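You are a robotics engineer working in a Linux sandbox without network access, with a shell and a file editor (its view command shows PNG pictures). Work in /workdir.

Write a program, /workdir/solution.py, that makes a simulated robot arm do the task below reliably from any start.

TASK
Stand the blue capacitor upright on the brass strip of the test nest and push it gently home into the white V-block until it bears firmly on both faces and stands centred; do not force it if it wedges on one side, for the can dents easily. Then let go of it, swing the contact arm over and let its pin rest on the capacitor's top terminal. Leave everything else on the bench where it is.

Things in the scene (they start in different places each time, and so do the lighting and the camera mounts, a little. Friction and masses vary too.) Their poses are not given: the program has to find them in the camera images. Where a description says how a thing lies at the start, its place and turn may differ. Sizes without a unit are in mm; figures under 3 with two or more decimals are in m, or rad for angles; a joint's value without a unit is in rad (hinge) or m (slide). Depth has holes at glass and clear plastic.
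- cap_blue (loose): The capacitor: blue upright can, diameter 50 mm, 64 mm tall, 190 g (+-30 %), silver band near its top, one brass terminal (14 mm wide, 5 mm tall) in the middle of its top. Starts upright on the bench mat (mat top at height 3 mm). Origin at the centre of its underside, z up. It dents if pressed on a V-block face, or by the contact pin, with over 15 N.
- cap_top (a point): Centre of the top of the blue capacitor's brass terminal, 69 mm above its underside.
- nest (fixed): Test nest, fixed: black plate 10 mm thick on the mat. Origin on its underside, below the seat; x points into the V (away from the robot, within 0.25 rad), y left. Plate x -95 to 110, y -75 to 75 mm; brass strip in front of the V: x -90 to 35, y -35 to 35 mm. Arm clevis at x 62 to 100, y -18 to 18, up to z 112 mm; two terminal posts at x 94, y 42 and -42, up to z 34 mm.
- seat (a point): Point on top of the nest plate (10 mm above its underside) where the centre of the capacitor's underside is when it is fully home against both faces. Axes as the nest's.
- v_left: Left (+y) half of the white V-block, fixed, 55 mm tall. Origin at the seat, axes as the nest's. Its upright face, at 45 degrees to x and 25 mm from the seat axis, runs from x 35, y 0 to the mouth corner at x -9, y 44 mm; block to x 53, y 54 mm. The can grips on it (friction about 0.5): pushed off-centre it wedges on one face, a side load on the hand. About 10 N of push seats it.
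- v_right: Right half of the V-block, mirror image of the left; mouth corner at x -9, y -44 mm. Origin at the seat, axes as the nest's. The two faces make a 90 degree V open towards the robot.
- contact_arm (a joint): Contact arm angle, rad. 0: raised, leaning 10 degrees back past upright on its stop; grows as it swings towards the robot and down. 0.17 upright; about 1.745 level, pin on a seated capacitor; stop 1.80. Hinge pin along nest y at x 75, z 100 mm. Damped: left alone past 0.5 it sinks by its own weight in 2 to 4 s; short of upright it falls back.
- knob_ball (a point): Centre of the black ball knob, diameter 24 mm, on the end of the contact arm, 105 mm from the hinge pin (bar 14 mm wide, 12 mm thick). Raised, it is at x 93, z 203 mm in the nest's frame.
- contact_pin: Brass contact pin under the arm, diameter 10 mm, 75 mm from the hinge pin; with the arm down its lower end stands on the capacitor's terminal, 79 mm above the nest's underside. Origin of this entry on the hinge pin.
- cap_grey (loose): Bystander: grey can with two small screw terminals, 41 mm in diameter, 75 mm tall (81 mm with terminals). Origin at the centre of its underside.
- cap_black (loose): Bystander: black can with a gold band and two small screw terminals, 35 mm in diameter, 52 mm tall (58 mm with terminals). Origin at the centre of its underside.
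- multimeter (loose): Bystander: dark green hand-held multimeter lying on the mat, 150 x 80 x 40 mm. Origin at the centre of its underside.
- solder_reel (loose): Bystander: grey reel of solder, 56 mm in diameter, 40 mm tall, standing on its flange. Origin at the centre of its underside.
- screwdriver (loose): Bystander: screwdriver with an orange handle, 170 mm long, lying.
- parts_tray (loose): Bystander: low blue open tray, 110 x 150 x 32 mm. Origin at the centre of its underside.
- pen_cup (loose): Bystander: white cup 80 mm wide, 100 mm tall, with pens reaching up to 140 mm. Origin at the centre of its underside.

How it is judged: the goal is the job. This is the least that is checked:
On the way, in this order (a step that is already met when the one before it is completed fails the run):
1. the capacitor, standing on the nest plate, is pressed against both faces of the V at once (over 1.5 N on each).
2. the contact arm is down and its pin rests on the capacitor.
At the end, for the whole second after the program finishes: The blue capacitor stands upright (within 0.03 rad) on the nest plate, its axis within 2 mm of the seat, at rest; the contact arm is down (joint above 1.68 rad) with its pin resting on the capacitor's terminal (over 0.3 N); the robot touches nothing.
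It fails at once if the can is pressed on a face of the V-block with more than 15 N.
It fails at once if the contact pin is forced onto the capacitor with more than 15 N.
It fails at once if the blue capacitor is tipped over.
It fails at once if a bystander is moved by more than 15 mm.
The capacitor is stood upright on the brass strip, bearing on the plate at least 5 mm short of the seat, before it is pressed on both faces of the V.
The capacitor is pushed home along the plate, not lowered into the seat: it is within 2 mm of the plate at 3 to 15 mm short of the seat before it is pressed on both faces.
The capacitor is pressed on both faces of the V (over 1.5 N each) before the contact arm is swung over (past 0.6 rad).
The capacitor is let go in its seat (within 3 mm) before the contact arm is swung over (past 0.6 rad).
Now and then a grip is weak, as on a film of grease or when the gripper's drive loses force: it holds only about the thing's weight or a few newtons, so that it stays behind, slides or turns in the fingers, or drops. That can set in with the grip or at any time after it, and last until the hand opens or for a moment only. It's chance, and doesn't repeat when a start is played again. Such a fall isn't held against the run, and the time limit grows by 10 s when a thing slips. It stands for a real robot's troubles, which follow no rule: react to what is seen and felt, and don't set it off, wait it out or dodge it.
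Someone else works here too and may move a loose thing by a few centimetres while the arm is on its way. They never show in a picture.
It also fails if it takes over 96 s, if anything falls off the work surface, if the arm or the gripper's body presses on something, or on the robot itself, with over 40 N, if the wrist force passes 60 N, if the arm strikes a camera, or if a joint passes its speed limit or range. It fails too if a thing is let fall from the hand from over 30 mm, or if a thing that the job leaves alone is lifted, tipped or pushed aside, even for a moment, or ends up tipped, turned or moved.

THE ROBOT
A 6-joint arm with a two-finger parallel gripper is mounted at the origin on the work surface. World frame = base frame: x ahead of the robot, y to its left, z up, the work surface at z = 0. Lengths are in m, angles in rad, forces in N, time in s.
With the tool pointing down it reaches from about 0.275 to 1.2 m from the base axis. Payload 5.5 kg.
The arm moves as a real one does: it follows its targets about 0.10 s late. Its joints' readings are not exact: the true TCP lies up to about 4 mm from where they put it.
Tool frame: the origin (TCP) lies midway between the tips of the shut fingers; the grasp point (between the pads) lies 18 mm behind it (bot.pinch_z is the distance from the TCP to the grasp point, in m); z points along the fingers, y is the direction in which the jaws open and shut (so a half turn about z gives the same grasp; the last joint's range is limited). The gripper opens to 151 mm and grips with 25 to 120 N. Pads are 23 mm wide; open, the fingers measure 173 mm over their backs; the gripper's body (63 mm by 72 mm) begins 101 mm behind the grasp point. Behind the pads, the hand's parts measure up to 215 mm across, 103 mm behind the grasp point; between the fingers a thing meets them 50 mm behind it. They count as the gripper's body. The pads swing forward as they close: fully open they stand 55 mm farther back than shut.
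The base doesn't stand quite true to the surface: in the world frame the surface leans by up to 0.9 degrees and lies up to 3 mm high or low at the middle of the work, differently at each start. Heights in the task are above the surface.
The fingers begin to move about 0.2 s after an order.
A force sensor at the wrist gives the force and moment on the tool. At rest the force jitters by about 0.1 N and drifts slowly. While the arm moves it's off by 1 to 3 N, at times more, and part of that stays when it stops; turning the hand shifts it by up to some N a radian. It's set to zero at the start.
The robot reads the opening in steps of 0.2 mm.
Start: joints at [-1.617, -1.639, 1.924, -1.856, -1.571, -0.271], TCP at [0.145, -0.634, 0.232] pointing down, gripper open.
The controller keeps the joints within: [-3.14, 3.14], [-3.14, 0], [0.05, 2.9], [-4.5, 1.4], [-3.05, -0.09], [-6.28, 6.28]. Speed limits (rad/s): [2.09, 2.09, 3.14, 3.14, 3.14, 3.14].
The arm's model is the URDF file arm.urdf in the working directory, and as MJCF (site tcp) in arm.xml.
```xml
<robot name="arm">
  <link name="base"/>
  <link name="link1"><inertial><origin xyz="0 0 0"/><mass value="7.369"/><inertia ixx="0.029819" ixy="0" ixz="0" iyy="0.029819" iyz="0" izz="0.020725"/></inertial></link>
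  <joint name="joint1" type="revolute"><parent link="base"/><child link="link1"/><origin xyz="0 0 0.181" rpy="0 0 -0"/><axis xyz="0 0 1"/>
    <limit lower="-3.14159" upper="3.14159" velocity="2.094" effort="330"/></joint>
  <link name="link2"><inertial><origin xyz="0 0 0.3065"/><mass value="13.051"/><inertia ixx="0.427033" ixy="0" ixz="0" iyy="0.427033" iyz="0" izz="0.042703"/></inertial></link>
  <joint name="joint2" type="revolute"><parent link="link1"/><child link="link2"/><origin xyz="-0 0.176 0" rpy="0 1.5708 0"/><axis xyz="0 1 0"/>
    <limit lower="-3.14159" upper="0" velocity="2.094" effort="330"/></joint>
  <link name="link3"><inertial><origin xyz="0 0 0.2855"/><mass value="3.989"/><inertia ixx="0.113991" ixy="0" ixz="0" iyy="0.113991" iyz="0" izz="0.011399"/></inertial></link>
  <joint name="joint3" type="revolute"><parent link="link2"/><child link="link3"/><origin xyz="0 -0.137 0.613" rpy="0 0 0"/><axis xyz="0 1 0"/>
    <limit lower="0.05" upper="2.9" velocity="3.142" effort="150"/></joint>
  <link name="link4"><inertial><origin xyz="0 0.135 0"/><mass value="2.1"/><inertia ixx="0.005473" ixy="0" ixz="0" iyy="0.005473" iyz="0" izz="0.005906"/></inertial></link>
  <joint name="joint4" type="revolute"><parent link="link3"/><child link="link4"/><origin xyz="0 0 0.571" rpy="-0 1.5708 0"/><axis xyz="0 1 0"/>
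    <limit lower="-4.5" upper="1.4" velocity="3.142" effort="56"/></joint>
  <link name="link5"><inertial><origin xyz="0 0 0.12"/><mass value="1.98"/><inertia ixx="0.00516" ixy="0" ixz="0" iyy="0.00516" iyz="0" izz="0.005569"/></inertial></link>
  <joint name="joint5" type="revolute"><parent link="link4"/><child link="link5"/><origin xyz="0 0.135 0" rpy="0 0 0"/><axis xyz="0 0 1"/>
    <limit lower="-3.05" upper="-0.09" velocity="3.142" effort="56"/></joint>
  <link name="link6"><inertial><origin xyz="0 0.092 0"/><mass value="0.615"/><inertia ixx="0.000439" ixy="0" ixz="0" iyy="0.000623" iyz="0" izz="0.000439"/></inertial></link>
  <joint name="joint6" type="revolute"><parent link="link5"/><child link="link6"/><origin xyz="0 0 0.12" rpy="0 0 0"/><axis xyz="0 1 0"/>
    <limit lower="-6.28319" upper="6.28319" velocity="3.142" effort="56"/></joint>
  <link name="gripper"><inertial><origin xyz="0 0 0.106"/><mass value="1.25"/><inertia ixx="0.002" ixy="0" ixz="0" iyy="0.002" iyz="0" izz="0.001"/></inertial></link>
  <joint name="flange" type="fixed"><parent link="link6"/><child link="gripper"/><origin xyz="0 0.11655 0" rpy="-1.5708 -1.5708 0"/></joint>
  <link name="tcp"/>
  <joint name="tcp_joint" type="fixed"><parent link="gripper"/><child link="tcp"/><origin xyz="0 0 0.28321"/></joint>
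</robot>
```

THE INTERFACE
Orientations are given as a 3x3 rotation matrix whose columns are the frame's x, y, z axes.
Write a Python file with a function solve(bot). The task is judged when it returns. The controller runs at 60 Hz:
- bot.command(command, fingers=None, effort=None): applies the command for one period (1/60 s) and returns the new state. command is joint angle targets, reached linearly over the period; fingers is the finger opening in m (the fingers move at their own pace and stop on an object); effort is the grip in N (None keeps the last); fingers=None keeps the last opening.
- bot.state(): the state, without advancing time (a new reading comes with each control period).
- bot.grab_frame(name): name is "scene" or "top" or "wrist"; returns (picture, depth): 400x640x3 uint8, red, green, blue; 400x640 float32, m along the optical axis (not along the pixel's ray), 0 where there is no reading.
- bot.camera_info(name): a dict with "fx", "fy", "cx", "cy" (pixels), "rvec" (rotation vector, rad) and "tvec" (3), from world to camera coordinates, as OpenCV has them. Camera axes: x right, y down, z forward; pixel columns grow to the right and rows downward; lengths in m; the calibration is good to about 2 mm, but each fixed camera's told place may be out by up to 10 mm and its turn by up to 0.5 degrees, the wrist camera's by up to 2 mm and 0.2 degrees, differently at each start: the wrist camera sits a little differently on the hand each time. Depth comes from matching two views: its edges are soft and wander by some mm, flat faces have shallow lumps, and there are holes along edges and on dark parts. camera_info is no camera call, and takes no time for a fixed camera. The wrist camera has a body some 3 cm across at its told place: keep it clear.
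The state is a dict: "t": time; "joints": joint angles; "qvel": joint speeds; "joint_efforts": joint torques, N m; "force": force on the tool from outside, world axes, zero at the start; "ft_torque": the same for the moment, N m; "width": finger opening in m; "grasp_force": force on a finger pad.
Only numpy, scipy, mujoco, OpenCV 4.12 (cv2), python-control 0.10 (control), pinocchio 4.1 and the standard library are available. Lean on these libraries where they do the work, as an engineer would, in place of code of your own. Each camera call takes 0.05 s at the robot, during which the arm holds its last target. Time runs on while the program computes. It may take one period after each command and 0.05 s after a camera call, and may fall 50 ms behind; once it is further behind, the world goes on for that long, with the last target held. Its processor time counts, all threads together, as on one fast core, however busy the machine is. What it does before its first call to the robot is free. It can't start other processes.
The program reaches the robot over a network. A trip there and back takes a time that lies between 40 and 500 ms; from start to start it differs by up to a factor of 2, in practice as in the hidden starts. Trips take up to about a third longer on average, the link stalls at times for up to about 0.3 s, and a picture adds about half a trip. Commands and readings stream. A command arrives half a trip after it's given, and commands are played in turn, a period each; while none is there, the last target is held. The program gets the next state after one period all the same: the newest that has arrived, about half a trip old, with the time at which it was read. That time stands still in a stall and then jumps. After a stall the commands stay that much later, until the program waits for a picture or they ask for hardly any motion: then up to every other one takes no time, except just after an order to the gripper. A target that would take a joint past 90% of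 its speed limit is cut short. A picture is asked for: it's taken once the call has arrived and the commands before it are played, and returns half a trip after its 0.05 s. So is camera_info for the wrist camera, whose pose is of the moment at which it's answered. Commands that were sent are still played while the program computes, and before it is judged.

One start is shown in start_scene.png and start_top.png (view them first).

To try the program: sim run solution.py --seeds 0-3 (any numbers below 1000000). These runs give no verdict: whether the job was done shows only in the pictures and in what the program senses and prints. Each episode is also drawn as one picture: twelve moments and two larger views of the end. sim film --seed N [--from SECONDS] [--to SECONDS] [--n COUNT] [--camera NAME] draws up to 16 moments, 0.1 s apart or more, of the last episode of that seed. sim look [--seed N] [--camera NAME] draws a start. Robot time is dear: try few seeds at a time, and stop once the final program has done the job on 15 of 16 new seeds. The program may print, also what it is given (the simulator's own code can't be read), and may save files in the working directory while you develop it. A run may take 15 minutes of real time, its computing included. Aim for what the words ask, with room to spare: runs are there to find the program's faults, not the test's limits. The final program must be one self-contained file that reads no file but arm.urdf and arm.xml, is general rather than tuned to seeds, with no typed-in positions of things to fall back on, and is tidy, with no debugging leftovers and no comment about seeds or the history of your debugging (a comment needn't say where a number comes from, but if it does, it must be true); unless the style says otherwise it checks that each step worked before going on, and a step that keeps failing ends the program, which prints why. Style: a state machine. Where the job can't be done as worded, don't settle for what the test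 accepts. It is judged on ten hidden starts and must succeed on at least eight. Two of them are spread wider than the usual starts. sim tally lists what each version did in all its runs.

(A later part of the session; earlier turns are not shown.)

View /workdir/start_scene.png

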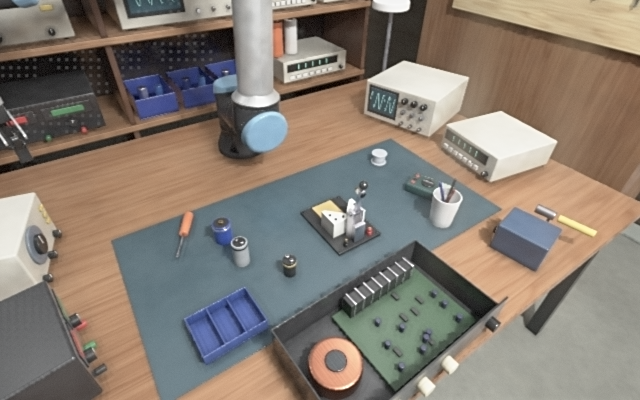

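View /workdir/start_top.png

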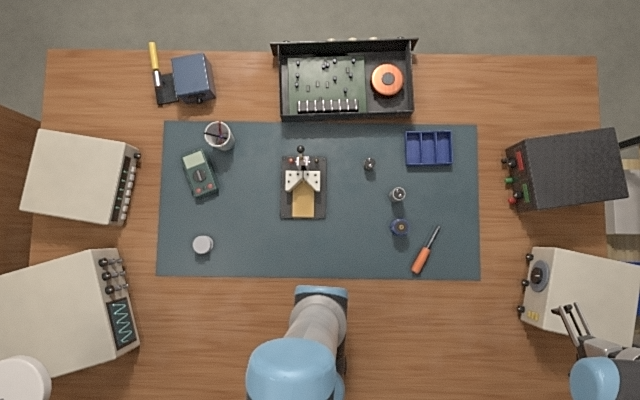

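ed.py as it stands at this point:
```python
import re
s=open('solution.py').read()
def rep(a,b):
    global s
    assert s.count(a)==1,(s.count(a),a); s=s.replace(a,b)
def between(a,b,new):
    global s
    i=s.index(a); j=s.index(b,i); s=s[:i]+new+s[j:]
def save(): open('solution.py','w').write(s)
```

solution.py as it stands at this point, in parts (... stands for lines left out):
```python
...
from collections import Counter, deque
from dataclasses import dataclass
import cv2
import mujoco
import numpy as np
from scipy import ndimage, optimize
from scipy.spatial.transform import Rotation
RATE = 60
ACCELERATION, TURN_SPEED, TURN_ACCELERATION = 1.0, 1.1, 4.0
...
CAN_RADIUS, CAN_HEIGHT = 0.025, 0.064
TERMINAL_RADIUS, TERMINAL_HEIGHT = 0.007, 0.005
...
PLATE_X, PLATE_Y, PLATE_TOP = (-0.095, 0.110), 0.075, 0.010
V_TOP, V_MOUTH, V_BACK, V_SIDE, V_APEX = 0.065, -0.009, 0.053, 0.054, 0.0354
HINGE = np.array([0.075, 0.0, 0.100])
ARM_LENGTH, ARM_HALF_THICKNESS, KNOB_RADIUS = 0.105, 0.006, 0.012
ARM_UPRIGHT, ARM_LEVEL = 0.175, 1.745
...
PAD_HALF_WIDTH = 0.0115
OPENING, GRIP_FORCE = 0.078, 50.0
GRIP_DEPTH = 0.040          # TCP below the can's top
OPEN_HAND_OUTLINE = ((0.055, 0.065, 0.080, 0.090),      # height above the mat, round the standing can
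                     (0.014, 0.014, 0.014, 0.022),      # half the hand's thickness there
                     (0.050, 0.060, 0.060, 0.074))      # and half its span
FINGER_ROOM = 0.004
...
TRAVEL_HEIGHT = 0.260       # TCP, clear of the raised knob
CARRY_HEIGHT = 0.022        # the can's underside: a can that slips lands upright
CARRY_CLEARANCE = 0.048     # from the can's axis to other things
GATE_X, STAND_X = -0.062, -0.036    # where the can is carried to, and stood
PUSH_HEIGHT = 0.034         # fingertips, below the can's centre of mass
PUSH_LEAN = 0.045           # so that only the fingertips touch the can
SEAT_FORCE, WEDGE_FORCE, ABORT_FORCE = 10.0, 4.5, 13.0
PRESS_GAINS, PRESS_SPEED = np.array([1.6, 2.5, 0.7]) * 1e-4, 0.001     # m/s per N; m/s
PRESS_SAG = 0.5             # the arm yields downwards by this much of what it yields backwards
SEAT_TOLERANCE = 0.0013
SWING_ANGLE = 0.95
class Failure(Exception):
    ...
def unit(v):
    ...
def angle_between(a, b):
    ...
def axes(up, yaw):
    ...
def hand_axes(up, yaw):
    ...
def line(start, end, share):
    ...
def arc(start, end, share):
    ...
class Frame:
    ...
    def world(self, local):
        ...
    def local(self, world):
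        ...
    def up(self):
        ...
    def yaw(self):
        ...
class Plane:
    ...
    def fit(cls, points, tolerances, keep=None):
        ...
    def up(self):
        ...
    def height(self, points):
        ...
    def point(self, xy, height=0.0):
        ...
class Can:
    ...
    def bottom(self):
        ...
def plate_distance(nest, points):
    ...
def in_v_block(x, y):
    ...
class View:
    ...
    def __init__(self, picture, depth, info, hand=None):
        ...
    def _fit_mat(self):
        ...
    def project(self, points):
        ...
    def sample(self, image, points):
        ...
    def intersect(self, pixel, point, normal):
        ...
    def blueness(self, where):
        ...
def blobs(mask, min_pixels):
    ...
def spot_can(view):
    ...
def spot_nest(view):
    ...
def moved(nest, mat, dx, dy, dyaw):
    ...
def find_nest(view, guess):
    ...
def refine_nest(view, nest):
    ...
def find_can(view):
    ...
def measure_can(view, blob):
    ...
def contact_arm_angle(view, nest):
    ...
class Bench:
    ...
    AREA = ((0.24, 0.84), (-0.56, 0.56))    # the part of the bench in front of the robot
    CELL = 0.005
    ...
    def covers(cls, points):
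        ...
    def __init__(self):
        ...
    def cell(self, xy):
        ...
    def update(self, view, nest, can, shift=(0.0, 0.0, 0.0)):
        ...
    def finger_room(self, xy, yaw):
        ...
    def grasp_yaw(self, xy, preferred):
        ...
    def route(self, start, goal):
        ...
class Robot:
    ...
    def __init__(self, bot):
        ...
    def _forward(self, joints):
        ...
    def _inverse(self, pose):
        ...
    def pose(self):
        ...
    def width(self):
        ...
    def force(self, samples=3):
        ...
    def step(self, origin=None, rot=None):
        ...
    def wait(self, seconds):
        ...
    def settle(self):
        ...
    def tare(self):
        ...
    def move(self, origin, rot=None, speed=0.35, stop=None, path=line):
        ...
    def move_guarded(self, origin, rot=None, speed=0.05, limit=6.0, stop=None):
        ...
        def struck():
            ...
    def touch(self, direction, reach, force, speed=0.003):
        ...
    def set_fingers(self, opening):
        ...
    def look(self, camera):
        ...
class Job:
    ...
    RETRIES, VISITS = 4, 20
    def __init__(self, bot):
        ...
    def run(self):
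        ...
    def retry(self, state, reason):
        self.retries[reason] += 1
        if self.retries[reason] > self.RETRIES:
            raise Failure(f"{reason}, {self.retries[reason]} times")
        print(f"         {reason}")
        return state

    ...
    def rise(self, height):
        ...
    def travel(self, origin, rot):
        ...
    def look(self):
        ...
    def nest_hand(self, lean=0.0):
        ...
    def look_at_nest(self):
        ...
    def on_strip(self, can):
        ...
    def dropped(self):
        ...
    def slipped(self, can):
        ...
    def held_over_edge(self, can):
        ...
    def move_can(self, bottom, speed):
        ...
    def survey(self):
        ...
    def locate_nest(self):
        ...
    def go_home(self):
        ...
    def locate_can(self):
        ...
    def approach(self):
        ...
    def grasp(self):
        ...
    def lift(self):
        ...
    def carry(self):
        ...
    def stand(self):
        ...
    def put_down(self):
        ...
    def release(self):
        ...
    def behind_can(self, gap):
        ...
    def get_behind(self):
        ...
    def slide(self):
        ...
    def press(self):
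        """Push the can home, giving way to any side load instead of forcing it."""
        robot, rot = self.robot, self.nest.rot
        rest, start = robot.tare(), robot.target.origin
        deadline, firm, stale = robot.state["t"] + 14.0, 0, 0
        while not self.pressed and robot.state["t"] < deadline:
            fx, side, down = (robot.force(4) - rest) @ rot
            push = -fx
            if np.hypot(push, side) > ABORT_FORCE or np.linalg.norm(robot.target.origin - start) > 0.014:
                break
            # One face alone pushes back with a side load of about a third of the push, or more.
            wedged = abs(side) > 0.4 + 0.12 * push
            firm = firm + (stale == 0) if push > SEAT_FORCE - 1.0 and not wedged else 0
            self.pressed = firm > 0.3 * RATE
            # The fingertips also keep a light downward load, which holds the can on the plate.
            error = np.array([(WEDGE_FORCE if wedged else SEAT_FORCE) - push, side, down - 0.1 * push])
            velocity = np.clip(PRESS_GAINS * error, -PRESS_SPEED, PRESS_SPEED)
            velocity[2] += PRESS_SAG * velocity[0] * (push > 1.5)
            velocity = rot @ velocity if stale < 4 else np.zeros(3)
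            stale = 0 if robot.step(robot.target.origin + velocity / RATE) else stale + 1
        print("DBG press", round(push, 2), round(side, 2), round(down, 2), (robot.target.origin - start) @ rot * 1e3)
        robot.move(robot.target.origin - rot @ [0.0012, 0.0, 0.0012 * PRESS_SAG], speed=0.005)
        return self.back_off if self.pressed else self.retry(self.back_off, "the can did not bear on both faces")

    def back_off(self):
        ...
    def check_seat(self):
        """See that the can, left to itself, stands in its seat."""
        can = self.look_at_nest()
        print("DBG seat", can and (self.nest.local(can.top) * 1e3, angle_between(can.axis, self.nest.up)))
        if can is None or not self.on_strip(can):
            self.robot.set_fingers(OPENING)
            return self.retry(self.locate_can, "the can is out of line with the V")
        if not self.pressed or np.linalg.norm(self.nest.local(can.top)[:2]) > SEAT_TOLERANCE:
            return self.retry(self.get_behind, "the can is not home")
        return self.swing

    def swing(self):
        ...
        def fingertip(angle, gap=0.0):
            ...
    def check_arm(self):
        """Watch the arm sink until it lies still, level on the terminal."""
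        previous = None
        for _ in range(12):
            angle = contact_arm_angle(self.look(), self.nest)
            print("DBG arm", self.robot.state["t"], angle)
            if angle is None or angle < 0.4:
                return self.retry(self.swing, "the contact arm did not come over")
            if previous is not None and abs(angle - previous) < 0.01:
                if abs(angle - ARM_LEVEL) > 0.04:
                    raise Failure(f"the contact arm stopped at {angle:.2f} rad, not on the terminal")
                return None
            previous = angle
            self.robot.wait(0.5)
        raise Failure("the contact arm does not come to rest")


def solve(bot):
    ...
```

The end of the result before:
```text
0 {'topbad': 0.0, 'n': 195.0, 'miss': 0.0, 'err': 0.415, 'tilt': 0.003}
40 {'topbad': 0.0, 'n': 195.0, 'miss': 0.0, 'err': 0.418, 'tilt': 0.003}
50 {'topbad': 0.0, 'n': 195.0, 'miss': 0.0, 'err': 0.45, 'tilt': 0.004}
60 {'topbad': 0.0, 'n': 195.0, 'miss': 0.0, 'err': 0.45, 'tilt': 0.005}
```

```bash
cd /workdir; python - <<'E'
from ed import *; import ed
rep('''        print("DBG press", round(push, 2), round(side, 2), round(down, 2), (robot.target.origin - start) @ rot * 1e3)
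''','''        self.say(f"push {push:.1f} N, side load {side:.1f} N")
''')
rep('''        if not self.pressed or np.linalg.norm(self.nest.local(can.top)[:2]) > SEAT_TOLERANCE:
''','''        offset = np.linalg.norm(self.nest.local(can.top)[:2])
        self.say(f"the can stands {1000 * offset:.1f} mm from the seat")
        if not self.pressed or offset > SEAT_TOLERANCE:
''')
rep('''                if abs(angle - ARM_LEVEL) > 0.04:
                    raise Failure(f"the contact arm stopped at {angle:.2f} rad, not on the terminal")''','''                self.say(f"the contact arm rests at {angle:.3f} rad")
                if abs(angle - ARM_LEVEL) > 0.035:
                    raise Failure("the contact pin is not on the terminal")''')
rep('''        print(f"         {reason}")
        return state
''','''        self.say(reason)
        return state

    @staticmethod
    def say(message):
        print(f"         {message}")
''')
ed.s=''.join(l for l in ed.s.splitlines(True) if 'DBG' not in l)
save()
E
sed -n '1,60p;365,1000p' solution.py; awk 'length>120' solution.py
```

```text
"""Seat the blue capacitor in the test nest and lower the contact arm on to it.

The can is carried low over the mat in a deep grip and stood on the brass strip.
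Fingers round the can do not fit into the V, so it is pushed home from behind
with the shut fingertips, under force control.  The contact arm is then nudged
past its tipping point and sinks on to the terminal by its own weight.

Units are m, rad, N and s.  `Job` is the state machine; each of its states does
one step, checks it, and returns the next state.
"""
from collections import Counter, deque
from dataclasses import dataclass

import cv2
import mujoco
import numpy as np
from scipy import ndimage, optimize
from scipy.spatial.transform import Rotation

RATE = 60
ACCELERATION, TURN_SPEED, TURN_ACCELERATION = 1.0, 1.1, 4.0

# The capacitor.
CAN_RADIUS, CAN_HEIGHT = 0.025, 0.064
TERMINAL_RADIUS, TERMINAL_HEIGHT = 0.007, 0.005

# The nest, in its own frame: origin on the mat below the seat, x into the V.
PLATE_X, PLATE_Y, PLATE_TOP = (-0.095, 0.110), 0.075, 0.010
V_TOP, V_MOUTH, V_BACK, V_SIDE, V_APEX = 0.065, -0.009, 0.053, 0.054, 0.0354
HINGE = np.array([0.075, 0.0, 0.100])
ARM_LENGTH, ARM_HALF_THICKNESS, KNOB_RADIUS = 0.105, 0.006, 0.012
ARM_UPRIGHT, ARM_LEVEL = 0.175, 1.745

# The hand.
PAD_HALF_WIDTH = 0.0115
OPENING, GRIP_FORCE = 0.078, 50.0
GRIP_DEPTH = 0.040          # TCP below the can's top
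OPEN_HAND_OUTLINE = ((0.055, 0.065, 0.080, 0.090),      # height above the mat, round the standing can
                     (0.014, 0.014, 0.014, 0.022),      # half the hand's thickness there
                     (0.050, 0.060, 0.060, 0.074))      # and half its span
FINGER_ROOM = 0.004

# The way the job is done; heights are above the mat.
TRAVEL_HEIGHT = 0.260       # TCP, clear of the raised knob
CARRY_HEIGHT = 0.022        # the can's underside: a can that slips lands upright
CARRY_CLEARANCE = 0.048     # from the can's axis to other things
GATE_X, STAND_X = -0.062, -0.036    # where the can is carried to, and stood
PUSH_HEIGHT = 0.034         # fingertips, below the can's centre of mass
PUSH_LEAN = 0.045           # so that only the fingertips touch the can
SEAT_FORCE, WEDGE_FORCE, ABORT_FORCE = 10.0, 4.5, 13.0
PRESS_GAINS, PRESS_SPEED = np.array([1.6, 2.5, 0.7]) * 1e-4, 0.001     # m/s per N; m/s
PRESS_SAG = 0.5             # the arm yields downwards by this much of what it yields backwards
SEAT_TOLERANCE = 0.0013
SWING_ANGLE = 0.95


class Failure(Exception):
    """The job cannot go on; the message says why."""


    bar = (np.abs(local[:, 1]) < 0.004) & (radius > 0.04) & (radius < 0.088)
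    if bar.sum() < 20:
        return None
    lean = np.arctan2(-local[bar, 0], local[bar, 2]) + np.arcsin(ARM_HALF_THICKNESS / radius[bar])
    return float(np.median(lean)) + ARM_UPRIGHT


class Bench:
    """Height map of everything on the bench but the can, and routes across it."""

    AREA = ((0.24, 0.84), (-0.56, 0.56))    # the part of the bench in front of the robot
    CELL = 0.005

    @classmethod
    def covers(cls, points):
        (x0, x1), (y0, y1) = cls.AREA
        return (points[..., 0] > x0) & (points[..., 0] < x1) & (points[..., 1] > y0) & (points[..., 1] < y1)

    def __init__(self):
        self.xy = np.dstack(np.meshgrid(*(np.arange(*span, self.CELL) + self.CELL / 2 for span in self.AREA),
                                        indexing="ij"))
        self.heights = np.zeros(self.xy.shape[:2])

    def cell(self, xy):
        index = ((np.asarray(xy)[..., :2] - self.xy[0, 0]) / self.CELL).round().astype(int)
        index = np.clip(index, 0, np.array(self.heights.shape) - 1)
        return index[..., 0], index[..., 1]

    def update(self, view, nest, can, shift=(0.0, 0.0, 0.0)):
        """Overwrite the cells that `view` shows, leaving out the hand, plate and can."""
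        step = 2 if view.hand else 1
        smooth = ndimage.maximum_filter(view.depth, 3) - ndimage.minimum_filter(view.depth, 3) < 0.02
        use = (view.valid & smooth)[::step, ::step]
        points, heights = view.points[::step, ::step][use] + shift, view.height[::step, ::step][use]
        keep = self.covers(points)
        if view.hand:
            x, y, z = view.hand.local(points).T
            keep &= ~((np.abs(x) < 0.045) & (np.abs(y) < 0.11) & (z < -0.035))
            keep &= ~((np.abs(x) < 0.022) & (np.abs(y) < 0.056) & (z < 0.006))
        points, heights = points[keep], heights[keep]
        flat = np.where(plate_distance(nest, points) < 0.008, PLATE_TOP + 0.008, 0.005 if view.hand else 0.012)
        heights[heights < flat] = 0.0
        cells = self.cell(points)
        self.heights[cells] = 0.0
        np.maximum.at(self.heights, cells, heights)
        self.heights[ndimage.convolve((self.heights > 0).astype(int), np.ones((3, 3), int)) < 3] = 0.0
        for end in (can.top, can.bottom):
            self.heights[np.linalg.norm(self.xy - end[:2], axis=2) < CAN_RADIUS + 0.011] = 0.0

    def finger_room(self, xy, yaw):
        """Gap between the open fingers, lowered round `xy`, and the nearest thing; capped when ample."""
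        tall = self.heights > 0.015
        x, y = np.abs((self.xy[tall] - xy[:2]) @ axes(np.array([0.0, 0.0, 1.0]), yaw)[:2, :2]).T
        heights, half_x, half_y = OPEN_HAND_OUTLINE
        x, y = x - np.interp(self.heights[tall], heights, half_x), y - np.interp(self.heights[tall], heights, half_y)
        return np.hypot(np.maximum(x, 0), np.maximum(y, 0)).min(initial=0.022)

    def grasp_yaw(self, xy, preferred):
        """The hand's heading near `preferred` that leaves the fingers the most room."""
        return max(preferred + np.arange(-1.6, 1.61, 0.1),
                   key=lambda yaw: self.finger_room(xy, yaw) - 0.003 * abs(yaw - preferred))

    def route(self, start, goal):
        """Next waypoint on the way to `goal`, and the height of what is in the way to it.

        The route is straight or has one bend, and goes round things if it can.
        """
        start, goal = start[:2], goal[:2]
        # Tall things need a wider berth: the hand is broader at its knuckles.
        blocked = (self.heights > 0) | ndimage.binary_dilation(self.heights > 0.095, iterations=4)
        clearance = ndimage.distance_transform_edt(~blocked) * self.CELL
        bends = np.vstack([goal, self.xy[::3, ::3].reshape(-1, 2)])
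        bends = bends[(np.linalg.norm(bends - start, axis=1) > 0.02) | (bends == goal).all(axis=1)]
        bends = bends[np.linalg.norm(bends, axis=1) > min(0.33, np.linalg.norm(goal) - 0.001)]
        share = np.linspace(0.0, 1.0, 60)[:, None, None]
        out, on = start + share * (bends - start), bends + share * (goal - bends)
        room = np.minimum(clearance[self.cell(out)].min(axis=0), clearance[self.cell(on)].min(axis=0))
        length = np.linalg.norm(bends - start, axis=1) + np.linalg.norm(goal - bends, axis=1)
        cost = length + 8.0 * np.maximum(CARRY_CLEARANCE + 0.012 - room, 0.0)
        cost[0] -= 0.02
        cost[room < CARRY_CLEARANCE] = np.inf
        if np.isfinite(cost.min()):
            return bends[cost.argmin()], 0.0
        reach = 2 * int(CARRY_CLEARANCE / self.CELL) + 1
        return goal, ndimage.maximum_filter(self.heights, reach)[self.cell(out[:, 0])].max()


# ------------------------------------------------------------------- robot

class Robot:
    """Cartesian moves, the gripper, the force sensor and the cameras."""

    def __init__(self, bot):
        self.bot = bot
        self.model = mujoco.MjModel.from_xml_path("arm.xml")
        self.data = mujoco.MjData(self.model)
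        self.state = bot.state()
        self.joints = np.array(self.state["joints"])
        self.target = self._forward(self.joints)
        self.forces = deque([np.array(self.state["force"])], maxlen=15)
        self.fingers = None
        self.last_moved = self.state["t"]

    def _forward(self, joints):
        self.data.qpos[:] = joints
        mujoco.mj_kinematics(self.model, self.data)
        site = self.data.site("tcp")
        return Frame(site.xpos.copy(), site.xmat.reshape(3, 3).copy())

    def _inverse(self, pose):
        joints, jacobian = self.joints.copy(), np.zeros((6, 6))
        for _ in range(20):
            now = self._forward(joints)
            error = np.append(pose.origin - now.origin, Rotation.from_matrix(pose.rot @ now.rot.T).as_rotvec())
            if np.abs(error).max() < 1e-6:
                limits = self.model.jnt_range
                if np.all((joints > limits[:, 0] + 0.02) & (joints < limits[:, 1] - 0.02)):
                    return joints
                break
            mujoco.mj_comPos(self.model, self.data)
            mujoco.mj_jacSite(self.model, self.data, jacobian[:3], jacobian[3:], self.data.site("tcp").id)
            joints += np.linalg.solve(jacobian, error)
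        raise Failure(f"{pose.origin.round(3)} is out of reach")

    @property
    def pose(self):
        """Where the joints' readings put the tool."""
        return self._forward(self.state["joints"])

    @property
    def width(self):
        return self.state["width"]

    def force(self, samples=3):
        return np.mean(list(self.forces)[-samples:], axis=0)

    def step(self, origin=None, rot=None):
        """One control period.  Returns whether it brought a new reading."""
        if origin is not None:
            self.target = Frame(origin, self.target.rot if rot is None else rot)
            self.joints = self._inverse(self.target)
            self.last_moved = self.state["t"]
        before = self.state["t"]
        self.state = self.bot.command(self.joints, fingers=self.fingers, effort=GRIP_FORCE)
        fresh = self.state["t"] > before
        if fresh:
            self.forces.append(np.array(self.state["force"]))
        return fresh

    def wait(self, seconds):
        end = self.state["t"] + seconds
        while self.state["t"] < end:
            self.step()

    def settle(self):
        """Wait until the arm has caught up with its target, or stands still under a load."""
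        start = self.state["t"]
        while self.state["t"] < start + 1.5:
            self.step()
            if np.abs(self.state["joints"] - self.joints).max() < 3e-4:
                return
            if self.state["t"] > self.last_moved + 0.6 and np.abs(self.state["qvel"]).max() < 0.003:
                return

    def tare(self):
        """The force reading with the arm at rest."""
        self.settle()
        self.wait(0.25)
        return self.force(12)

    def move(self, origin, rot=None, speed=0.35, stop=None, path=line):
        """Smooth move along `path` at up to `speed`.  Returns False if `stop()` cut it short."""
        start = self.target
        turn = Rotation.from_matrix((start.rot if rot is None else rot) @ start.rot.T).as_rotvec()
        corners = np.array([path(start.origin, origin, share) for share in np.linspace(0.0, 1.0, 9)])
        distance, angle = np.linalg.norm(np.diff(corners, axis=0), axis=1).sum(), np.linalg.norm(turn)
        sweep = abs(np.arctan2(origin[1], origin[0]) - np.arctan2(start.origin[1], start.origin[0]))
        duration = max(1.5 * distance / speed, np.sqrt(6 * distance / ACCELERATION),
                       1.5 * max(angle, sweep) / TURN_SPEED, np.sqrt(6 * angle / TURN_ACCELERATION), 0.1)
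        for share in np.linspace(0.0, 1.0, int(duration * RATE) + 2)[1:]:
            share = share ** 2 * (3 - 2 * share)
            self.step(path(start.origin, origin, share), Rotation.from_rotvec(share * turn).as_matrix() @ start.rot)
            if stop and stop():
                return False
        return True

    def move_guarded(self, origin, rot=None, speed=0.05, limit=6.0, stop=None):
        """As `move`, but backs off and returns False on meeting a force over `limit`."""
        rest = self.force(10)
        start = self.target.origin

        def struck():
            return np.linalg.norm(self.force() - rest) > limit

        if self.move(origin, rot, speed, lambda: struck() or (stop is not None and stop())):
            self.settle()
            if not struck():
                return True
        if struck():
            here = self.pose.origin
            back = start - here
            self.step((self.target.origin + here) / 2)
            self.move(here + back * min(1.0, 0.002 / max(np.linalg.norm(back), 1e-9)))
        self.settle()
        return False

    def touch(self, direction, reach, force, speed=0.003):
        """Creep along `direction` until `force` resists, but no farther than `reach`."""
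        rest, start = self.tare(), self.target.origin
        for _ in range(int((2 * reach / speed + 1) * RATE)):
            arrived = (self.pose.origin - start) @ direction
            if (rest - self.force()) @ direction > force or arrived > reach:
                self.move(start + arrived * direction)
                return
            lead = (self.target.origin - start) @ direction - arrived
            self.step(self.target.origin + (lead < 0.3 * speed) * direction * speed / RATE)

    def set_fingers(self, opening):
        """Open or shut the fingers and wait until they have stopped."""
        self.fingers = opening
        self.wait(0.5)
        for _ in range(25):
            before = self.width
            self.wait(0.1)
            if abs(self.width - before) < 0.0003:
                return

    def look(self, camera):
        self.settle()
        picture, depth = self.bot.grab_frame(camera)
        info = self.bot.camera_info(camera)
        self.state = self.bot.state()
        return View(picture, depth, info, self.pose if camera == "wrist" else None)


# ----------------------------------------------------------- state machine

class Job:
    """The states of the job, in their usual order.  Each returns the next, or None."""

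    RETRIES, VISITS = 4, 20

    def __init__(self, bot):
        self.robot = Robot(bot)
        self.home = self.robot.target
        self.bench = Bench()
        self.retries = Counter()
        self.overhead = None    # overhead view, with the nest and can as it shows them
        self.mat = None
        self.nest = None
        self.can = None
        self.grip = None        # the can in the tool's frame, as it was grasped
        self.jaw_offset = 0.0   # where the wrist camera sees the middle of the jaws, along the tool's y
        self.pressed = False    # whether the last push had the can bearing on both faces

    def run(self):
        state, visits = self.survey, Counter()
        while state:
            visits[state] += 1
            if visits[state] > self.VISITS:
                raise Failure(f"step '{state.__name__}' makes no progress")
            print(f"{self.robot.state['t']:5.1f} s  {state.__name__}")
            state = state()

    def retry(self, state, reason):
        self.retries[reason] += 1
        if self.retries[reason] > self.RETRIES:
            raise Failure(f"{reason}, {self.retries[reason]} times")
        self.say(reason)
        return state

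    @staticmethod
    def say(message):
< truncated lines 334-384 >
...and not self.dropped() and self.robot.pose.local(can.top)[2] < -0.022
                and angle_between(can.axis, self.mat.up) < 0.08
                and abs(plate_distance(self.nest, can.bottom)) < CAN_RADIUS
                and self.mat.height(can.bottom) > PLATE_TOP - 0.001)

    def move_can(self, bottom, speed):
        """Take the held can's underside to `bottom`, the hand turning square to the nest.

        Stops and returns False if the can strikes something or its weight leaves the hand.
        """
        rot, loaded = self.nest_hand(), self.robot.force(10)[2]
        return self.robot.move_guarded(bottom - rot @ self.grip.bottom, rot, speed, limit=5.0,
                                       stop=lambda: self.dropped() or self.robot.force(8)[2] > loaded + 1.0)

    # The states.

    def survey(self):
        """Find the nest and the can roughly, from above."""
        self.robot.fingers = OPENING
        view = self.robot.look("top")
        nest, can = spot_nest(view), spot_can(view)
        if nest is None or can is None:
            return self.retry(self.survey, f"the top camera shows no {'nest' if nest is None else 'blue can'}")
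        self.overhead, self.mat, self.nest = (view, nest, can), view.mat, nest
        self.rise(TRAVEL_HEIGHT + 0.03)
        return self.locate_nest

    def locate_nest(self):
        """Measure the nest from close by, and line the overhead view up with it."""
        overhead, rough_nest, rough_can = self.overhead
        self.travel(self.nest.world([-0.045, 0.0, 0.15]), self.nest_hand())
        view = self.look()
        nest = find_nest(view, self.nest)
        if nest is None:
            return self.retry(self.go_home, "the wrist camera shows no V-block")
        shift = nest.origin - rough_nest.origin
        self.nest, self.can = nest, Can(rough_can + shift, nest.up)
        self.bench.update(overhead, nest, self.can, shift)
        self.bench.update(view, nest, self.can)
        self.travel(self.mat.point(self.can.top, 0.20), self.nest_hand())
        return self.locate_can

    def go_home(self):
        """Get out of the top camera's way."""
        self.rise(TRAVEL_HEIGHT + 0.03)
        self.robot.move(self.mat.point(self.home.origin, TRAVEL_HEIGHT + 0.03), self.home.rot,
                        speed=0.55, path=arc)
        return self.survey

    def locate_can(self):
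        """Find the can below the empty hand and decide what it needs."""
        view = self.look()
        can = find_can(view)
        if can is None:
            if self.mat.height(self.robot.target.origin) > TRAVEL_HEIGHT - 0.01:
                return self.retry(self.go_home, "no upright blue can near where it was last seen")
            self.rise(TRAVEL_HEIGHT)
            return self.locate_can
        self.can = can
        self.bench.update(view, self.nest, can)
        return self.get_behind if self.on_strip(can) else self.approach

    def approach(self):
        """Bring the open fingers just above the can, and see that nothing has moved meanwhile."""
        can = self.can
        yaw = self.bench.grasp_yaw(can.top, self.nest.yaw)
        if self.bench.finger_room(can.top, yaw) < FINGER_ROOM:
            return self.retry(self.locate_can, "no room for the fingers round the can")
        leaning = angle_between(can.axis, self.mat.up) > 0.07
        up = can.axis if leaning else self.mat.up
        above = can.top + 0.015 * up
        self.robot.move(np.append(above[:2], max(above[2], self.robot.target.origin[2])), hand_axes(up, yaw))
        self.robot.move(above, speed=0.2)
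        view = self.look()
        seen = find_can(view)
        if seen is None:
            self.rise(0.20)
            return self.retry(self.locate_can, "lost sight of the can")
        self.can = seen
        self.bench.update(view, self.nest, seen)
        if np.linalg.norm(seen.top - can.top) > 0.005 or self.bench.finger_room(seen.top, yaw) < FINGER_ROOM:
            self.rise(0.12)
            return self.retry(self.approach, "something was moved")
        return self.grasp

    def grasp(self):
        """Lower the fingers round the can and close them."""
        down = self.robot.target.rot[:, 2]
        self.robot.move(self.can.top - 0.012 * down)
        if not self.robot.move_guarded(self.can.top + GRIP_DEPTH * down, speed=0.07):
            return self.retry(self.release, "the fingers met something on the way down")
        can = find_can(self.look())
        if can is None or np.linalg.norm(can.top - self.can.top) > 0.005:
            return self.retry(self.release, "the can is not between the fingers")
        self.robot.set_fingers(0.0)
        can = find_can(self.look())
        if can is None or self.dropped():
            return self.retry(self.release, "the grasp missed")
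        hand = self.robot.pose
        self.grip = Can(hand.local(can.top), np.array([0.0, 0.0, -1.0]))
        self.can, self.jaw_offset = can, self.grip.top[1]
        return self.lift

    def lift(self):
        height = max(CARRY_HEIGHT, self.mat.height(self.can.bottom) + 0.012)
        rot = hand_axes(self.mat.up, self.robot.target.yaw)
        self.robot.move(self.mat.point(self.can.bottom, height) - rot @ self.grip.bottom, rot, speed=0.06)
        return self.carry

    def carry(self):
        """One leg of the way to the strip, after a look at the grip and the way ahead."""
        view = self.look()
        can = find_can(view)
        self.can = can or self.can
        if self.slipped(can):
            if not self.held_over_edge(can):
                return self.retry(self.put_down, "the can slipped")
            self.grip.top = view.hand.local(can.top)
        self.bench.update(view, self.nest, can)
        here = self.robot.target.world(self.grip.bottom)
        x, y, _ = self.nest.local(here)
        if GATE_X - 0.005 < x < STAND_X + 0.005 and abs(y) < 0.005:
            self.nest = refine_nest(view, self.nest) or self.nest
            self.grip.top = view.hand.local(can.top)
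            return self.stand

        waypoint, obstacle = self.bench.route(here, self.nest.world([GATE_X, 0.0, 0.0]))
        height = max(CARRY_HEIGHT, obstacle + 0.015)
        if self.mat.height(here) < height - 0.005:
            self.robot.move(self.robot.target.origin + (height - self.mat.height(here)) * self.mat.up, speed=0.1)
            return self.carry
        way = np.linspace(here, self.mat.point(waypoint, height), 100)
        distance = np.linalg.norm(way - here, axis=1)
        over_plate = np.maximum.accumulate(plate_distance(self.nest, way) < CAN_RADIUS + 0.010)
        crossing = over_plate[distance < 0.025].any()
        end = way[-1]
        if not crossing and obstacle == 0.0:
            # A can that has slid down would strike the plate's edge: stop short of it and look again.
            end = here + (way[~over_plate][-1] - here) / np.ceil(distance[~over_plate][-1] / 0.16)
        if not self.move_can(end, 0.08 if crossing else 0.13):
            return self.retry(self.carry, "felt the load change on the way")
        return self.carry

    def stand(self):
        """Line the can up with the V and lower it on to the strip."""
        if not self.move_can(self.nest.world([STAND_X, 0.0, PLATE_TOP + 0.0025]), 0.06):
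            return self.retry(self.put_down, "felt the load change over the strip")
        return self.put_down

    def put_down(self):
        """Lower the can, if it is still in the fingers, until what is below bears it."""
        view = self.look()
        if self.dropped():
            return self.release
        can = find_can(view) or Can(view.hand.world(self.grip.top), view.hand.rot @ self.grip.axis)
        floor = PLATE_TOP if plate_distance(self.nest, can.bottom) < CAN_RADIUS else 0.0
        gap = self.mat.height(can.bottom) - CAN_RADIUS * np.sin(angle_between(can.axis, self.mat.up)) - floor
        if gap > 0.004:
            if not self.robot.move_guarded(self.robot.target.origin - (gap - 0.0025) * self.mat.up, speed=0.04):
                return self.release
            gap = 0.0025
        if gap > 0.001:
            self.robot.touch(-self.mat.up, gap + 0.002, 1.2)
        return self.release

    def release(self):
        """Open the hand and draw it up off the can."""
        self.robot.set_fingers(OPENING)
        hand = self.robot.target
        self.robot.move(hand.world([0.0, 0.0, -0.075]), speed=0.15)
        self.robot.move(self.robot.target.origin, hand_axes(self.mat.up, hand.yaw))
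        return self.locate_can

    def behind_can(self, gap):
        """TCP that puts the seam of the shut fingers, which guides the can, `gap` behind it."""
        x, y, _ = self.nest.local(self.can.top)
        return self.nest.world([x - CAN_RADIUS - PAD_HALF_WIDTH - gap, y + self.jaw_offset, PUSH_HEIGHT])

    def get_behind(self):
        """Shut the fingers and bring them down behind the can."""
        self.robot.fingers = 0.0
        start = self.behind_can(0.009)
        self.robot.move(self.mat.point(start, 0.105), self.nest_hand(PUSH_LEAN))
        self.robot.set_fingers(0.0)
        if self.robot.width > 0.003:
            raise Failure("the fingers do not shut")
        can = self.look_at_nest()
        if can is None or not self.on_strip(can) or np.linalg.norm(self.behind_can(0.009) - start) > 0.004:
            self.robot.set_fingers(OPENING)
            return self.retry(self.locate_can, "the can is not where it was stood")
        if not self.robot.move_guarded(self.behind_can(0.009), speed=0.09):
            return self.retry(self.release, "the fingers met something behind the can")
        return self.slide

    def slide(self):
        """Slide the can along the strip, steering by eye, until it is just short of the V's faces."""
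        self.pressed = False
        x, y, _ = self.nest.local(self.can.top)
        advance = 0.009 - x - 0.006
        for speed in (0.03, 0.008):
            goal = self.robot.target.origin + self.nest.rot @ [max(advance, 0.0), -y, 0.0]
            if not self.robot.move_guarded(goal, speed=speed, limit=4.0):
                return self.retry(self.back_off, "the can stuck on its way into the V")
            can = self.look_at_nest()
            if can is None or not self.on_strip(can):
                return self.retry(self.back_off, "the can strayed on its way into the V")
            x, y, _ = self.nest.local(can.top)
            advance = -x - abs(y) / 2 - 0.001
        self.robot.move(self.robot.target.origin - 0.0003 * self.nest.rot[:, 0])
        return self.press

    def press(self):
        """Push the can home, giving way to any side load instead of forcing it."""
        robot, rot = self.robot, self.nest.rot
        rest, start = robot.tare(), robot.target.origin
        deadline, firm, stale = robot.state["t"] + 14.0, 0, 0
        while not self.pressed and robot.state["t"] < deadline:
            fx, side, down = (robot.force(4) - rest) @ rot
            push = -fx
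            if np.hypot(push, side) > ABORT_FORCE or np.linalg.norm(robot.target.origin - start) > 0.014:
                break
            # One face alone pushes back with a side load of about a third of the push, or more.
            wedged = abs(side) > 0.4 + 0.12 * push
            firm = firm + (stale == 0) if push > SEAT_FORCE - 1.0 and not wedged else 0
            self.pressed = firm > 0.3 * RATE
            # The fingertips also keep a light downward load, which holds the can on the plate.
            error = np.array([(WEDGE_FORCE if wedged else SEAT_FORCE) - push, side, down - 0.1 * push])
            velocity = np.clip(PRESS_GAINS * error, -PRESS_SPEED, PRESS_SPEED)
            velocity[2] += PRESS_SAG * velocity[0] * (push > 1.5)
            velocity = rot @ velocity if stale < 4 else np.zeros(3)
            stale = 0 if robot.step(robot.target.origin + velocity / RATE) else stale + 1
        self.say(f"push {push:.1f} N, side load {side:.1f} N")
        robot.move(robot.target.origin - rot @ [0.0012, 0.0, 0.0012 * PRESS_SAG], speed=0.005)
        return self.back_off if self.pressed else self.retry(self.back_off, "the can did not bear on both faces")

    def back_off(self):
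        """Take the fingers off the can."""
        self.robot.move(self.robot.target.origin - 0.008 * self.nest.rot[:, 0], speed=0.04)
        self.rise(0.105)
        return self.check_seat

    def check_seat(self):
        """See that the can, left to itself, stands in its seat."""
        can = self.look_at_nest()
        if can is None or not self.on_strip(can):
            self.robot.set_fingers(OPENING)
            return self.retry(self.locate_can, "the can is out of line with the V")
        offset = np.linalg.norm(self.nest.local(can.top)[:2])
        self.say(f"the can stands {1000 * offset:.1f} mm from the seat")
        if not self.pressed or offset > SEAT_TOLERANCE:
            return self.retry(self.get_behind, "the can is not home")
        return self.swing

    def swing(self):
        """Push the knob over from behind, with the shut fingertips, until the arm sinks by itself."""
        def fingertip(angle, gap=0.0):
            lean = angle - ARM_UPRIGHT
            knob = HINGE + ARM_LENGTH * np.array([-np.sin(lean), 0.0, np.cos(lean)])
            return self.nest.world(knob + [KNOB_RADIUS + PAD_HALF_WIDTH + gap, 0.0, -0.007])

        robot = self.robot
        self.travel(fingertip(0.0, 0.010) + 0.035 * self.nest.up, self.nest_hand())
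        free = robot.move_guarded(fingertip(0.0, 0.010), speed=0.06)
        rest = robot.force(10)
        for angle in np.linspace(-0.1, SWING_ANGLE, int(2.5 * RATE)):
            free = free and np.linalg.norm(robot.force() - rest) < 8.0
            if not free:
                break
            robot.step(fingertip(max(angle, 0.0), max(-angle, 0.0) * 0.1))
        robot.move(robot.target.origin + self.nest.rot @ [0.010, 0.0, 0.015], speed=0.1)
        self.travel(self.nest.world([-0.03, 0.0, TRAVEL_HEIGHT]), self.nest_hand())
        return self.check_arm

    def check_arm(self):
        """Watch the arm sink until it lies still, level on the terminal."""
        previous = None
        for _ in range(12):
            angle = contact_arm_angle(self.look(), self.nest)
            if angle is None or angle < 0.4:
                return self.retry(self.swing, "the contact arm did not come over")
            if previous is not None and abs(angle - previous) < 0.01:
                self.say(f"the contact arm rests at {angle:.3f} rad")
                if abs(angle - ARM_LEVEL) > 0.035:
                    raise Failure("the contact pin is not on the terminal")
                return None
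            previous = angle
            self.robot.wait(0.5)
        raise Failure("the contact arm does not come to rest")


def solve(bot):
    try:
        Job(bot).run()
        print("Done: the capacitor is seated and the pin rests on its terminal.")
    except Failure as failure:
        print(f"Stopped: {failure}.")
```

```bash
cd /workdir; python - <<'E'
from ed import *
between('    def set_fingers','    def look(self, camera','''    def set_fingers(self, opening):
        """Open or shut the fingers and wait until they are there, or have closed on something."""
        self.fingers = opening
        for _ in range(30):
            before = self.width
            self.wait(0.1)
            holding = opening < self.width and self.state["grasp_force"] > 0.5
            if abs(self.width - before) < 0.0003 and (holding or abs(self.width - opening) < 0.002):
                return

''')
rep('''        self.travel(self.nest.world([-0.045, 0.0, 0.15]), self.nest_hand())
        view = self.look()
        nest = find_nest(view, self.nest)
        if nest is None:
''','''        for height in (0.15, 0.24):
            self.travel(rough_nest.world([-0.035, 0.0, height]), self.nest_hand())
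            view = self.look()
            nest = find_nest(view, rough_nest)
            if nest:
                break
        else:
''')
rep('''    def lift(self):
''','''    def lift(self):
        """Raise the can just clear of the plate's height, setting it upright if it leant."""
''')
rep("PUSH_HEIGHT = 0.034 ","PUSH_GAP = 0.009            # between fingertips and can, before the push\nPUSH_HEIGHT = 0.034 ")
rep('''    def behind_can(self, gap):
        """TCP that puts the seam of the shut fingers, which guides the can, `gap` behind it."""
        x, y, _ = self.nest.local(self.can.top)
        return self.nest.world([x - CAN_RADIUS - PAD_HALF_WIDTH - gap, y + self.jaw_offset, PUSH_HEIGHT])

''','')
rep('''    # The states.
''','''    def behind_can(self):
        """TCP that puts the seam of the shut fingers, which guides the can, just behind it."""
        x, y, _ = self.nest.local(self.can.top)
        return self.nest.world([x - CAN_RADIUS - PAD_HALF_WIDTH - PUSH_GAP, y + self.jaw_offset, PUSH_HEIGHT])

    # The states.
''')
import ed; ed.s=ed.s.replace("behind_can(0.009)","behind_can()").replace("advance = 0.009 - x - 0.006","advance = PUSH_GAP - x - 0.006")
rep("""        if self.mat.height(self.robot.target.origin) > TRAVEL_HEIGHT""","""        if self.mat.height(self.robot.target.origin) > TRAVEL_HEIGHT""")
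rep('''            if self.slipped(can):''' if False else '''            self.grip.top = view.hand.local(can.top)
        self.bench.update''','''            self.say("the can has slid in the fingers, but is still held")
            self.grip.top = view.hand.local(can.top)
        self.bench.update''')
save()
E
sim run solution.py --seeds 100-107 | grep -v -e ' s  [a-z_]*$' -e printed:
```

```text
seed 100: ran (55.54 s, 0.12 s of it while the program computed)
  peaks (forces smoothed over 0.04 s; joint_speed as a share of its limit): {'wrist_N': 9.78, 'joint_speed': 0.42}
             felt the load change on the way
             push 9.3 N, side load 0.0 N
             the can stands 0.4 mm from the seat
             the contact arm rests at 1.735 rad
    Done: the capacitor is seated and the pin rests on its terminal.
seed 101: ran (71.27 s, 0.26 s of it while the program computed)
  peaks (forces smoothed over 0.04 s; joint_speed as a share of its limit): {'wrist_N': 10.09, 'joint_speed': 0.41}
             the can slipped
             push 9.2 N, side load -0.3 N
             the can stands 0.1 mm from the seat
             the contact arm rests at 1.738 rad
    Done: the capacitor is seated and the pin rests on its terminal.
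seed 102: ran (57.38 s, 0.2 s of it while the program computed)
  peaks (forces smoothed over 0.04 s; joint_speed as a share of its limit): {'wrist_N': 10.25, 'joint_speed': 0.43}; upsets: ['cap_blue was moved 26 mm at 8.1 s']
             push 9.3 N, side load 0.0 N
             the can stands 0.1 mm from the seat
             the contact arm rests at 1.743 rad
    Done: the capacitor is seated and the pin rests on its terminal.
seed 103: ran (57.18 s, 0.11 s of it while the program computed)
  peaks (forces smoothed over 0.04 s; joint_speed as a share of its limit): {'wrist_N': 11.38, 'joint_speed': 0.43}; upsets: ['cap_blue was moved 18 mm at 8.5 s']
             push 9.2 N, side load -0.1 N
             the can stands 0.4 mm from the seat
             the contact arm rests at 1.741 rad
    Done: the capacitor is seated and the pin rests on its terminal.
seed 104: ran (57.82 s, 0.38 s of it while the program computed)
  peaks (forces smoothed over 0.04 s; joint_speed as a share of its limit): {'wrist_N': 10.72, 'joint_speed': 0.42}
             push 9.2 N, side load -0.1 N
             the can stands 0.1 mm from the seat
             the contact arm rests at 1.740 rad
    Done: the capacitor is seated and the pin rests on its terminal.
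seed 105: ran (56.06 s, 0.15 s of it while the program computed)
  peaks (forces smoothed over 0.04 s; joint_speed as a share of its limit): {'wrist_N': 10.59, 'joint_speed': 0.43}; upsets: ['cap_blue was moved 29 mm at 8.3 s']
             push 9.4 N, side load 0.0 N
             the can stands 0.2 mm from the seat
             the contact arm rests at 1.739 rad
    Done: the capacitor is seated and the pin rests on its terminal.
seed 106: ran (54.12 s, 0.28 s of it while the program computed)
  peaks (forces smoothed over 0.04 s; joint_speed as a share of its limit): {'wrist_N': 10.58, 'joint_speed': 0.41}
             push 9.2 N, side load -0.1 N
             the can stands 0.2 mm from the seat
             the contact arm rests at 1.745 rad
    Done: the capacitor is seated and the pin rests on its terminal.
seed 107: ran (56.53 s, 0.23 s of it while the program computed)
  peaks (forces smoothed over 0.04 s; joint_speed as a share of its limit): {'wrist_N': 10.92, 'joint_speed': 0.43}
             push 9.3 N, side load -0.3 N
             the can stands 0.1 mm from the seat
             the contact arm rests at 1.740 rad
    Done: the capacitor is seated and the pin rests on its terminal.
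seed 100 drawn, picture: /workdir/pics/film_30_100.png
seed 101 drawn, picture: /workdir/pics/film_30_101.png
seed 102 drawn, picture: /workdir/pics/film_30_102.png
seed 103 drawn, picture: /workdir/pics/film_30_103.png
seed 104 drawn, picture: /workdir/pics/film_30_104.png
seed 105 drawn, picture: /workdir/pics/film_30_105.png
seed 106 drawn, picture: /workdir/pics/film_30_106.png
seed 107 drawn, picture: /workdir/pics/film_30_107.png
8 run
```

View /workdir/pics/film_30_101.png

```bash
cd /workdir; sim film --seed 106 --from 38 --to 53 --n 16 --camera scene; sim run solution.py --seeds 108-115 | grep -v -e ' s  [a-z_]*$' -e printed:
```

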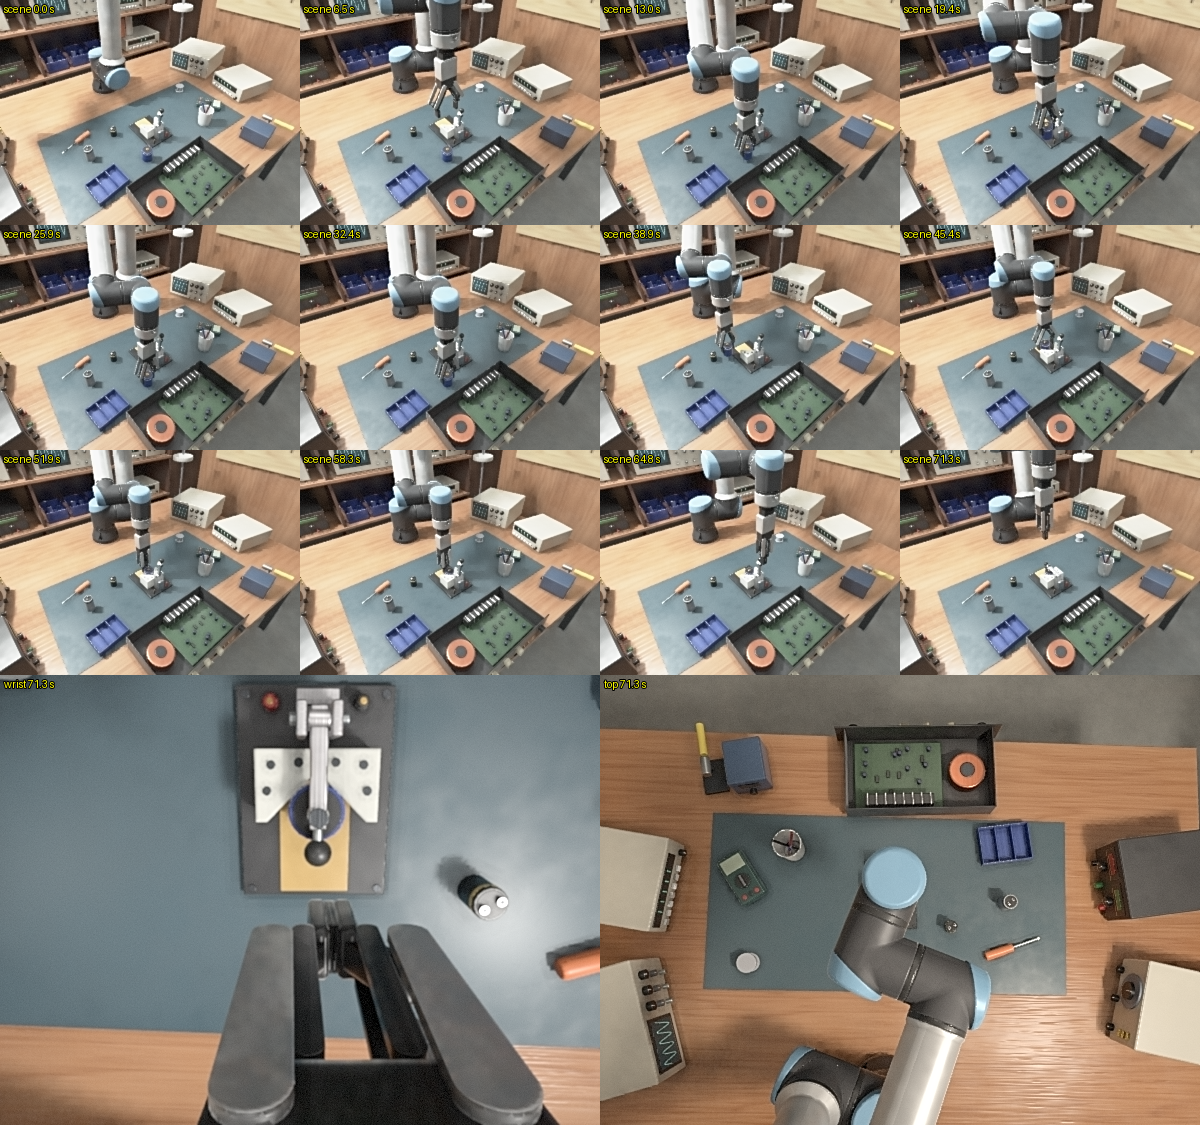

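```text
picture: /workdir/pics/part_0_106.png
seed 108: ran (49.43 s, 0.4 s of it while the program computed)
  peaks (forces smoothed over 0.04 s; joint_speed as a share of its limit): {'wrist_N': 10.66, 'joint_speed': 0.42}; upsets: ['cap_blue was moved 27 mm at 4.0 s']
             push 9.4 N, side load -0.2 N
             the can stands 0.4 mm from the seat
             the contact arm rests at 1.743 rad
    Done: the capacitor is seated and the pin rests on its terminal.
seed 109: ran (50.88 s, 0.23 s of it while the program computed)
  peaks (forces smoothed over 0.04 s; joint_speed as a share of its limit): {'wrist_N': 12.91, 'joint_speed': 0.44}
             push 9.4 N, side load 0.1 N
             the can stands 0.1 mm from the seat
             the contact arm rests at 1.740 rad
    Done: the capacitor is seated and the pin rests on its terminal.
seed 110: ran (58.78 s, 0.28 s of it while the program computed)
  peaks (forces smoothed over 0.04 s; joint_speed as a share of its limit): {'wrist_N': 10.78, 'joint_speed': 0.43}
             push 9.1 N, side load -0.2 N
             the can stands 0.0 mm from the seat
             the contact arm rests at 1.738 rad
    Done: the capacitor is seated and the pin rests on its terminal.
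seed 111: ran (50.58 s, 0.3 s of it while the program computed)
  peaks (forces smoothed over 0.04 s; joint_speed as a share of its limit): {'wrist_N': 10.81, 'joint_speed': 0.42}
             push 9.2 N, side load -0.2 N
             the can stands 0.1 mm from the seat
             the contact arm rests at 1.745 rad
    Done: the capacitor is seated and the pin rests on its terminal.
seed 112: ran (69.58 s, 0.47 s of it while the program computed)
  peaks (forces smoothed over 0.04 s; joint_speed as a share of its limit): {'wrist_N': 9.81, 'joint_speed': 0.43}
             push 9.5 N, side load 0.0 N
             the can stands 0.4 mm from the seat
             the contact arm rests at 1.744 rad
    Done: the capacitor is seated and the pin rests on its terminal.
seed 113: ran (60.84 s, 0.31 s of it while the program computed)
  peaks (forces smoothed over 0.04 s; joint_speed as a share of its limit): {'wrist_N': 9.9, 'joint_speed': 0.41}
             the can slipped
             push 9.3 N, side load -0.2 N
             the can stands 0.0 mm from the seat
             the contact arm rests at 1.738 rad
    Done: the capacitor is seated and the pin rests on its terminal.
seed 114: ran (47.8 s, 0.37 s of it while the program computed)
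  peaks (forces smoothed over 0.04 s; joint_speed as a share of its limit): {'wrist_N': 11.22, 'joint_speed': 0.36}
             push 9.4 N, side load -0.3 N
             the can stands 0.3 mm from the seat
             the contact arm rests at 1.739 rad
    Done: the capacitor is seated and the pin rests on its terminal.
seed 115: ran (52.3 s, 0.38 s of it while the program computed)
  peaks (forces smoothed over 0.04 s; joint_speed as a share of its limit): {'wrist_N': 11.73, 'joint_speed': 0.42}
             push 9.3 N, side load -0.1 N
             the can stands 0.1 mm from the seat
             the contact arm rests at 1.742 rad
    Done: the capacitor is seated and the pin rests on its terminal.
seed 108 drawn, picture: /workdir/pics/film_38_108.png
seed 109 drawn, picture: /workdir/pics/film_38_109.png
seed 110 drawn, picture: /workdir/pics/film_38_110.png
seed 111 drawn, picture: /workdir/pics/film_38_111.png
seed 112 drawn, picture: /workdir/pics/film_38_112.png
seed 113 drawn, picture: /workdir/pics/film_38_113.png
seed 114 drawn, picture: /workdir/pics/film_38_114.png
seed 115 drawn, picture: /workdir/pics/film_38_115.png
8 run
```

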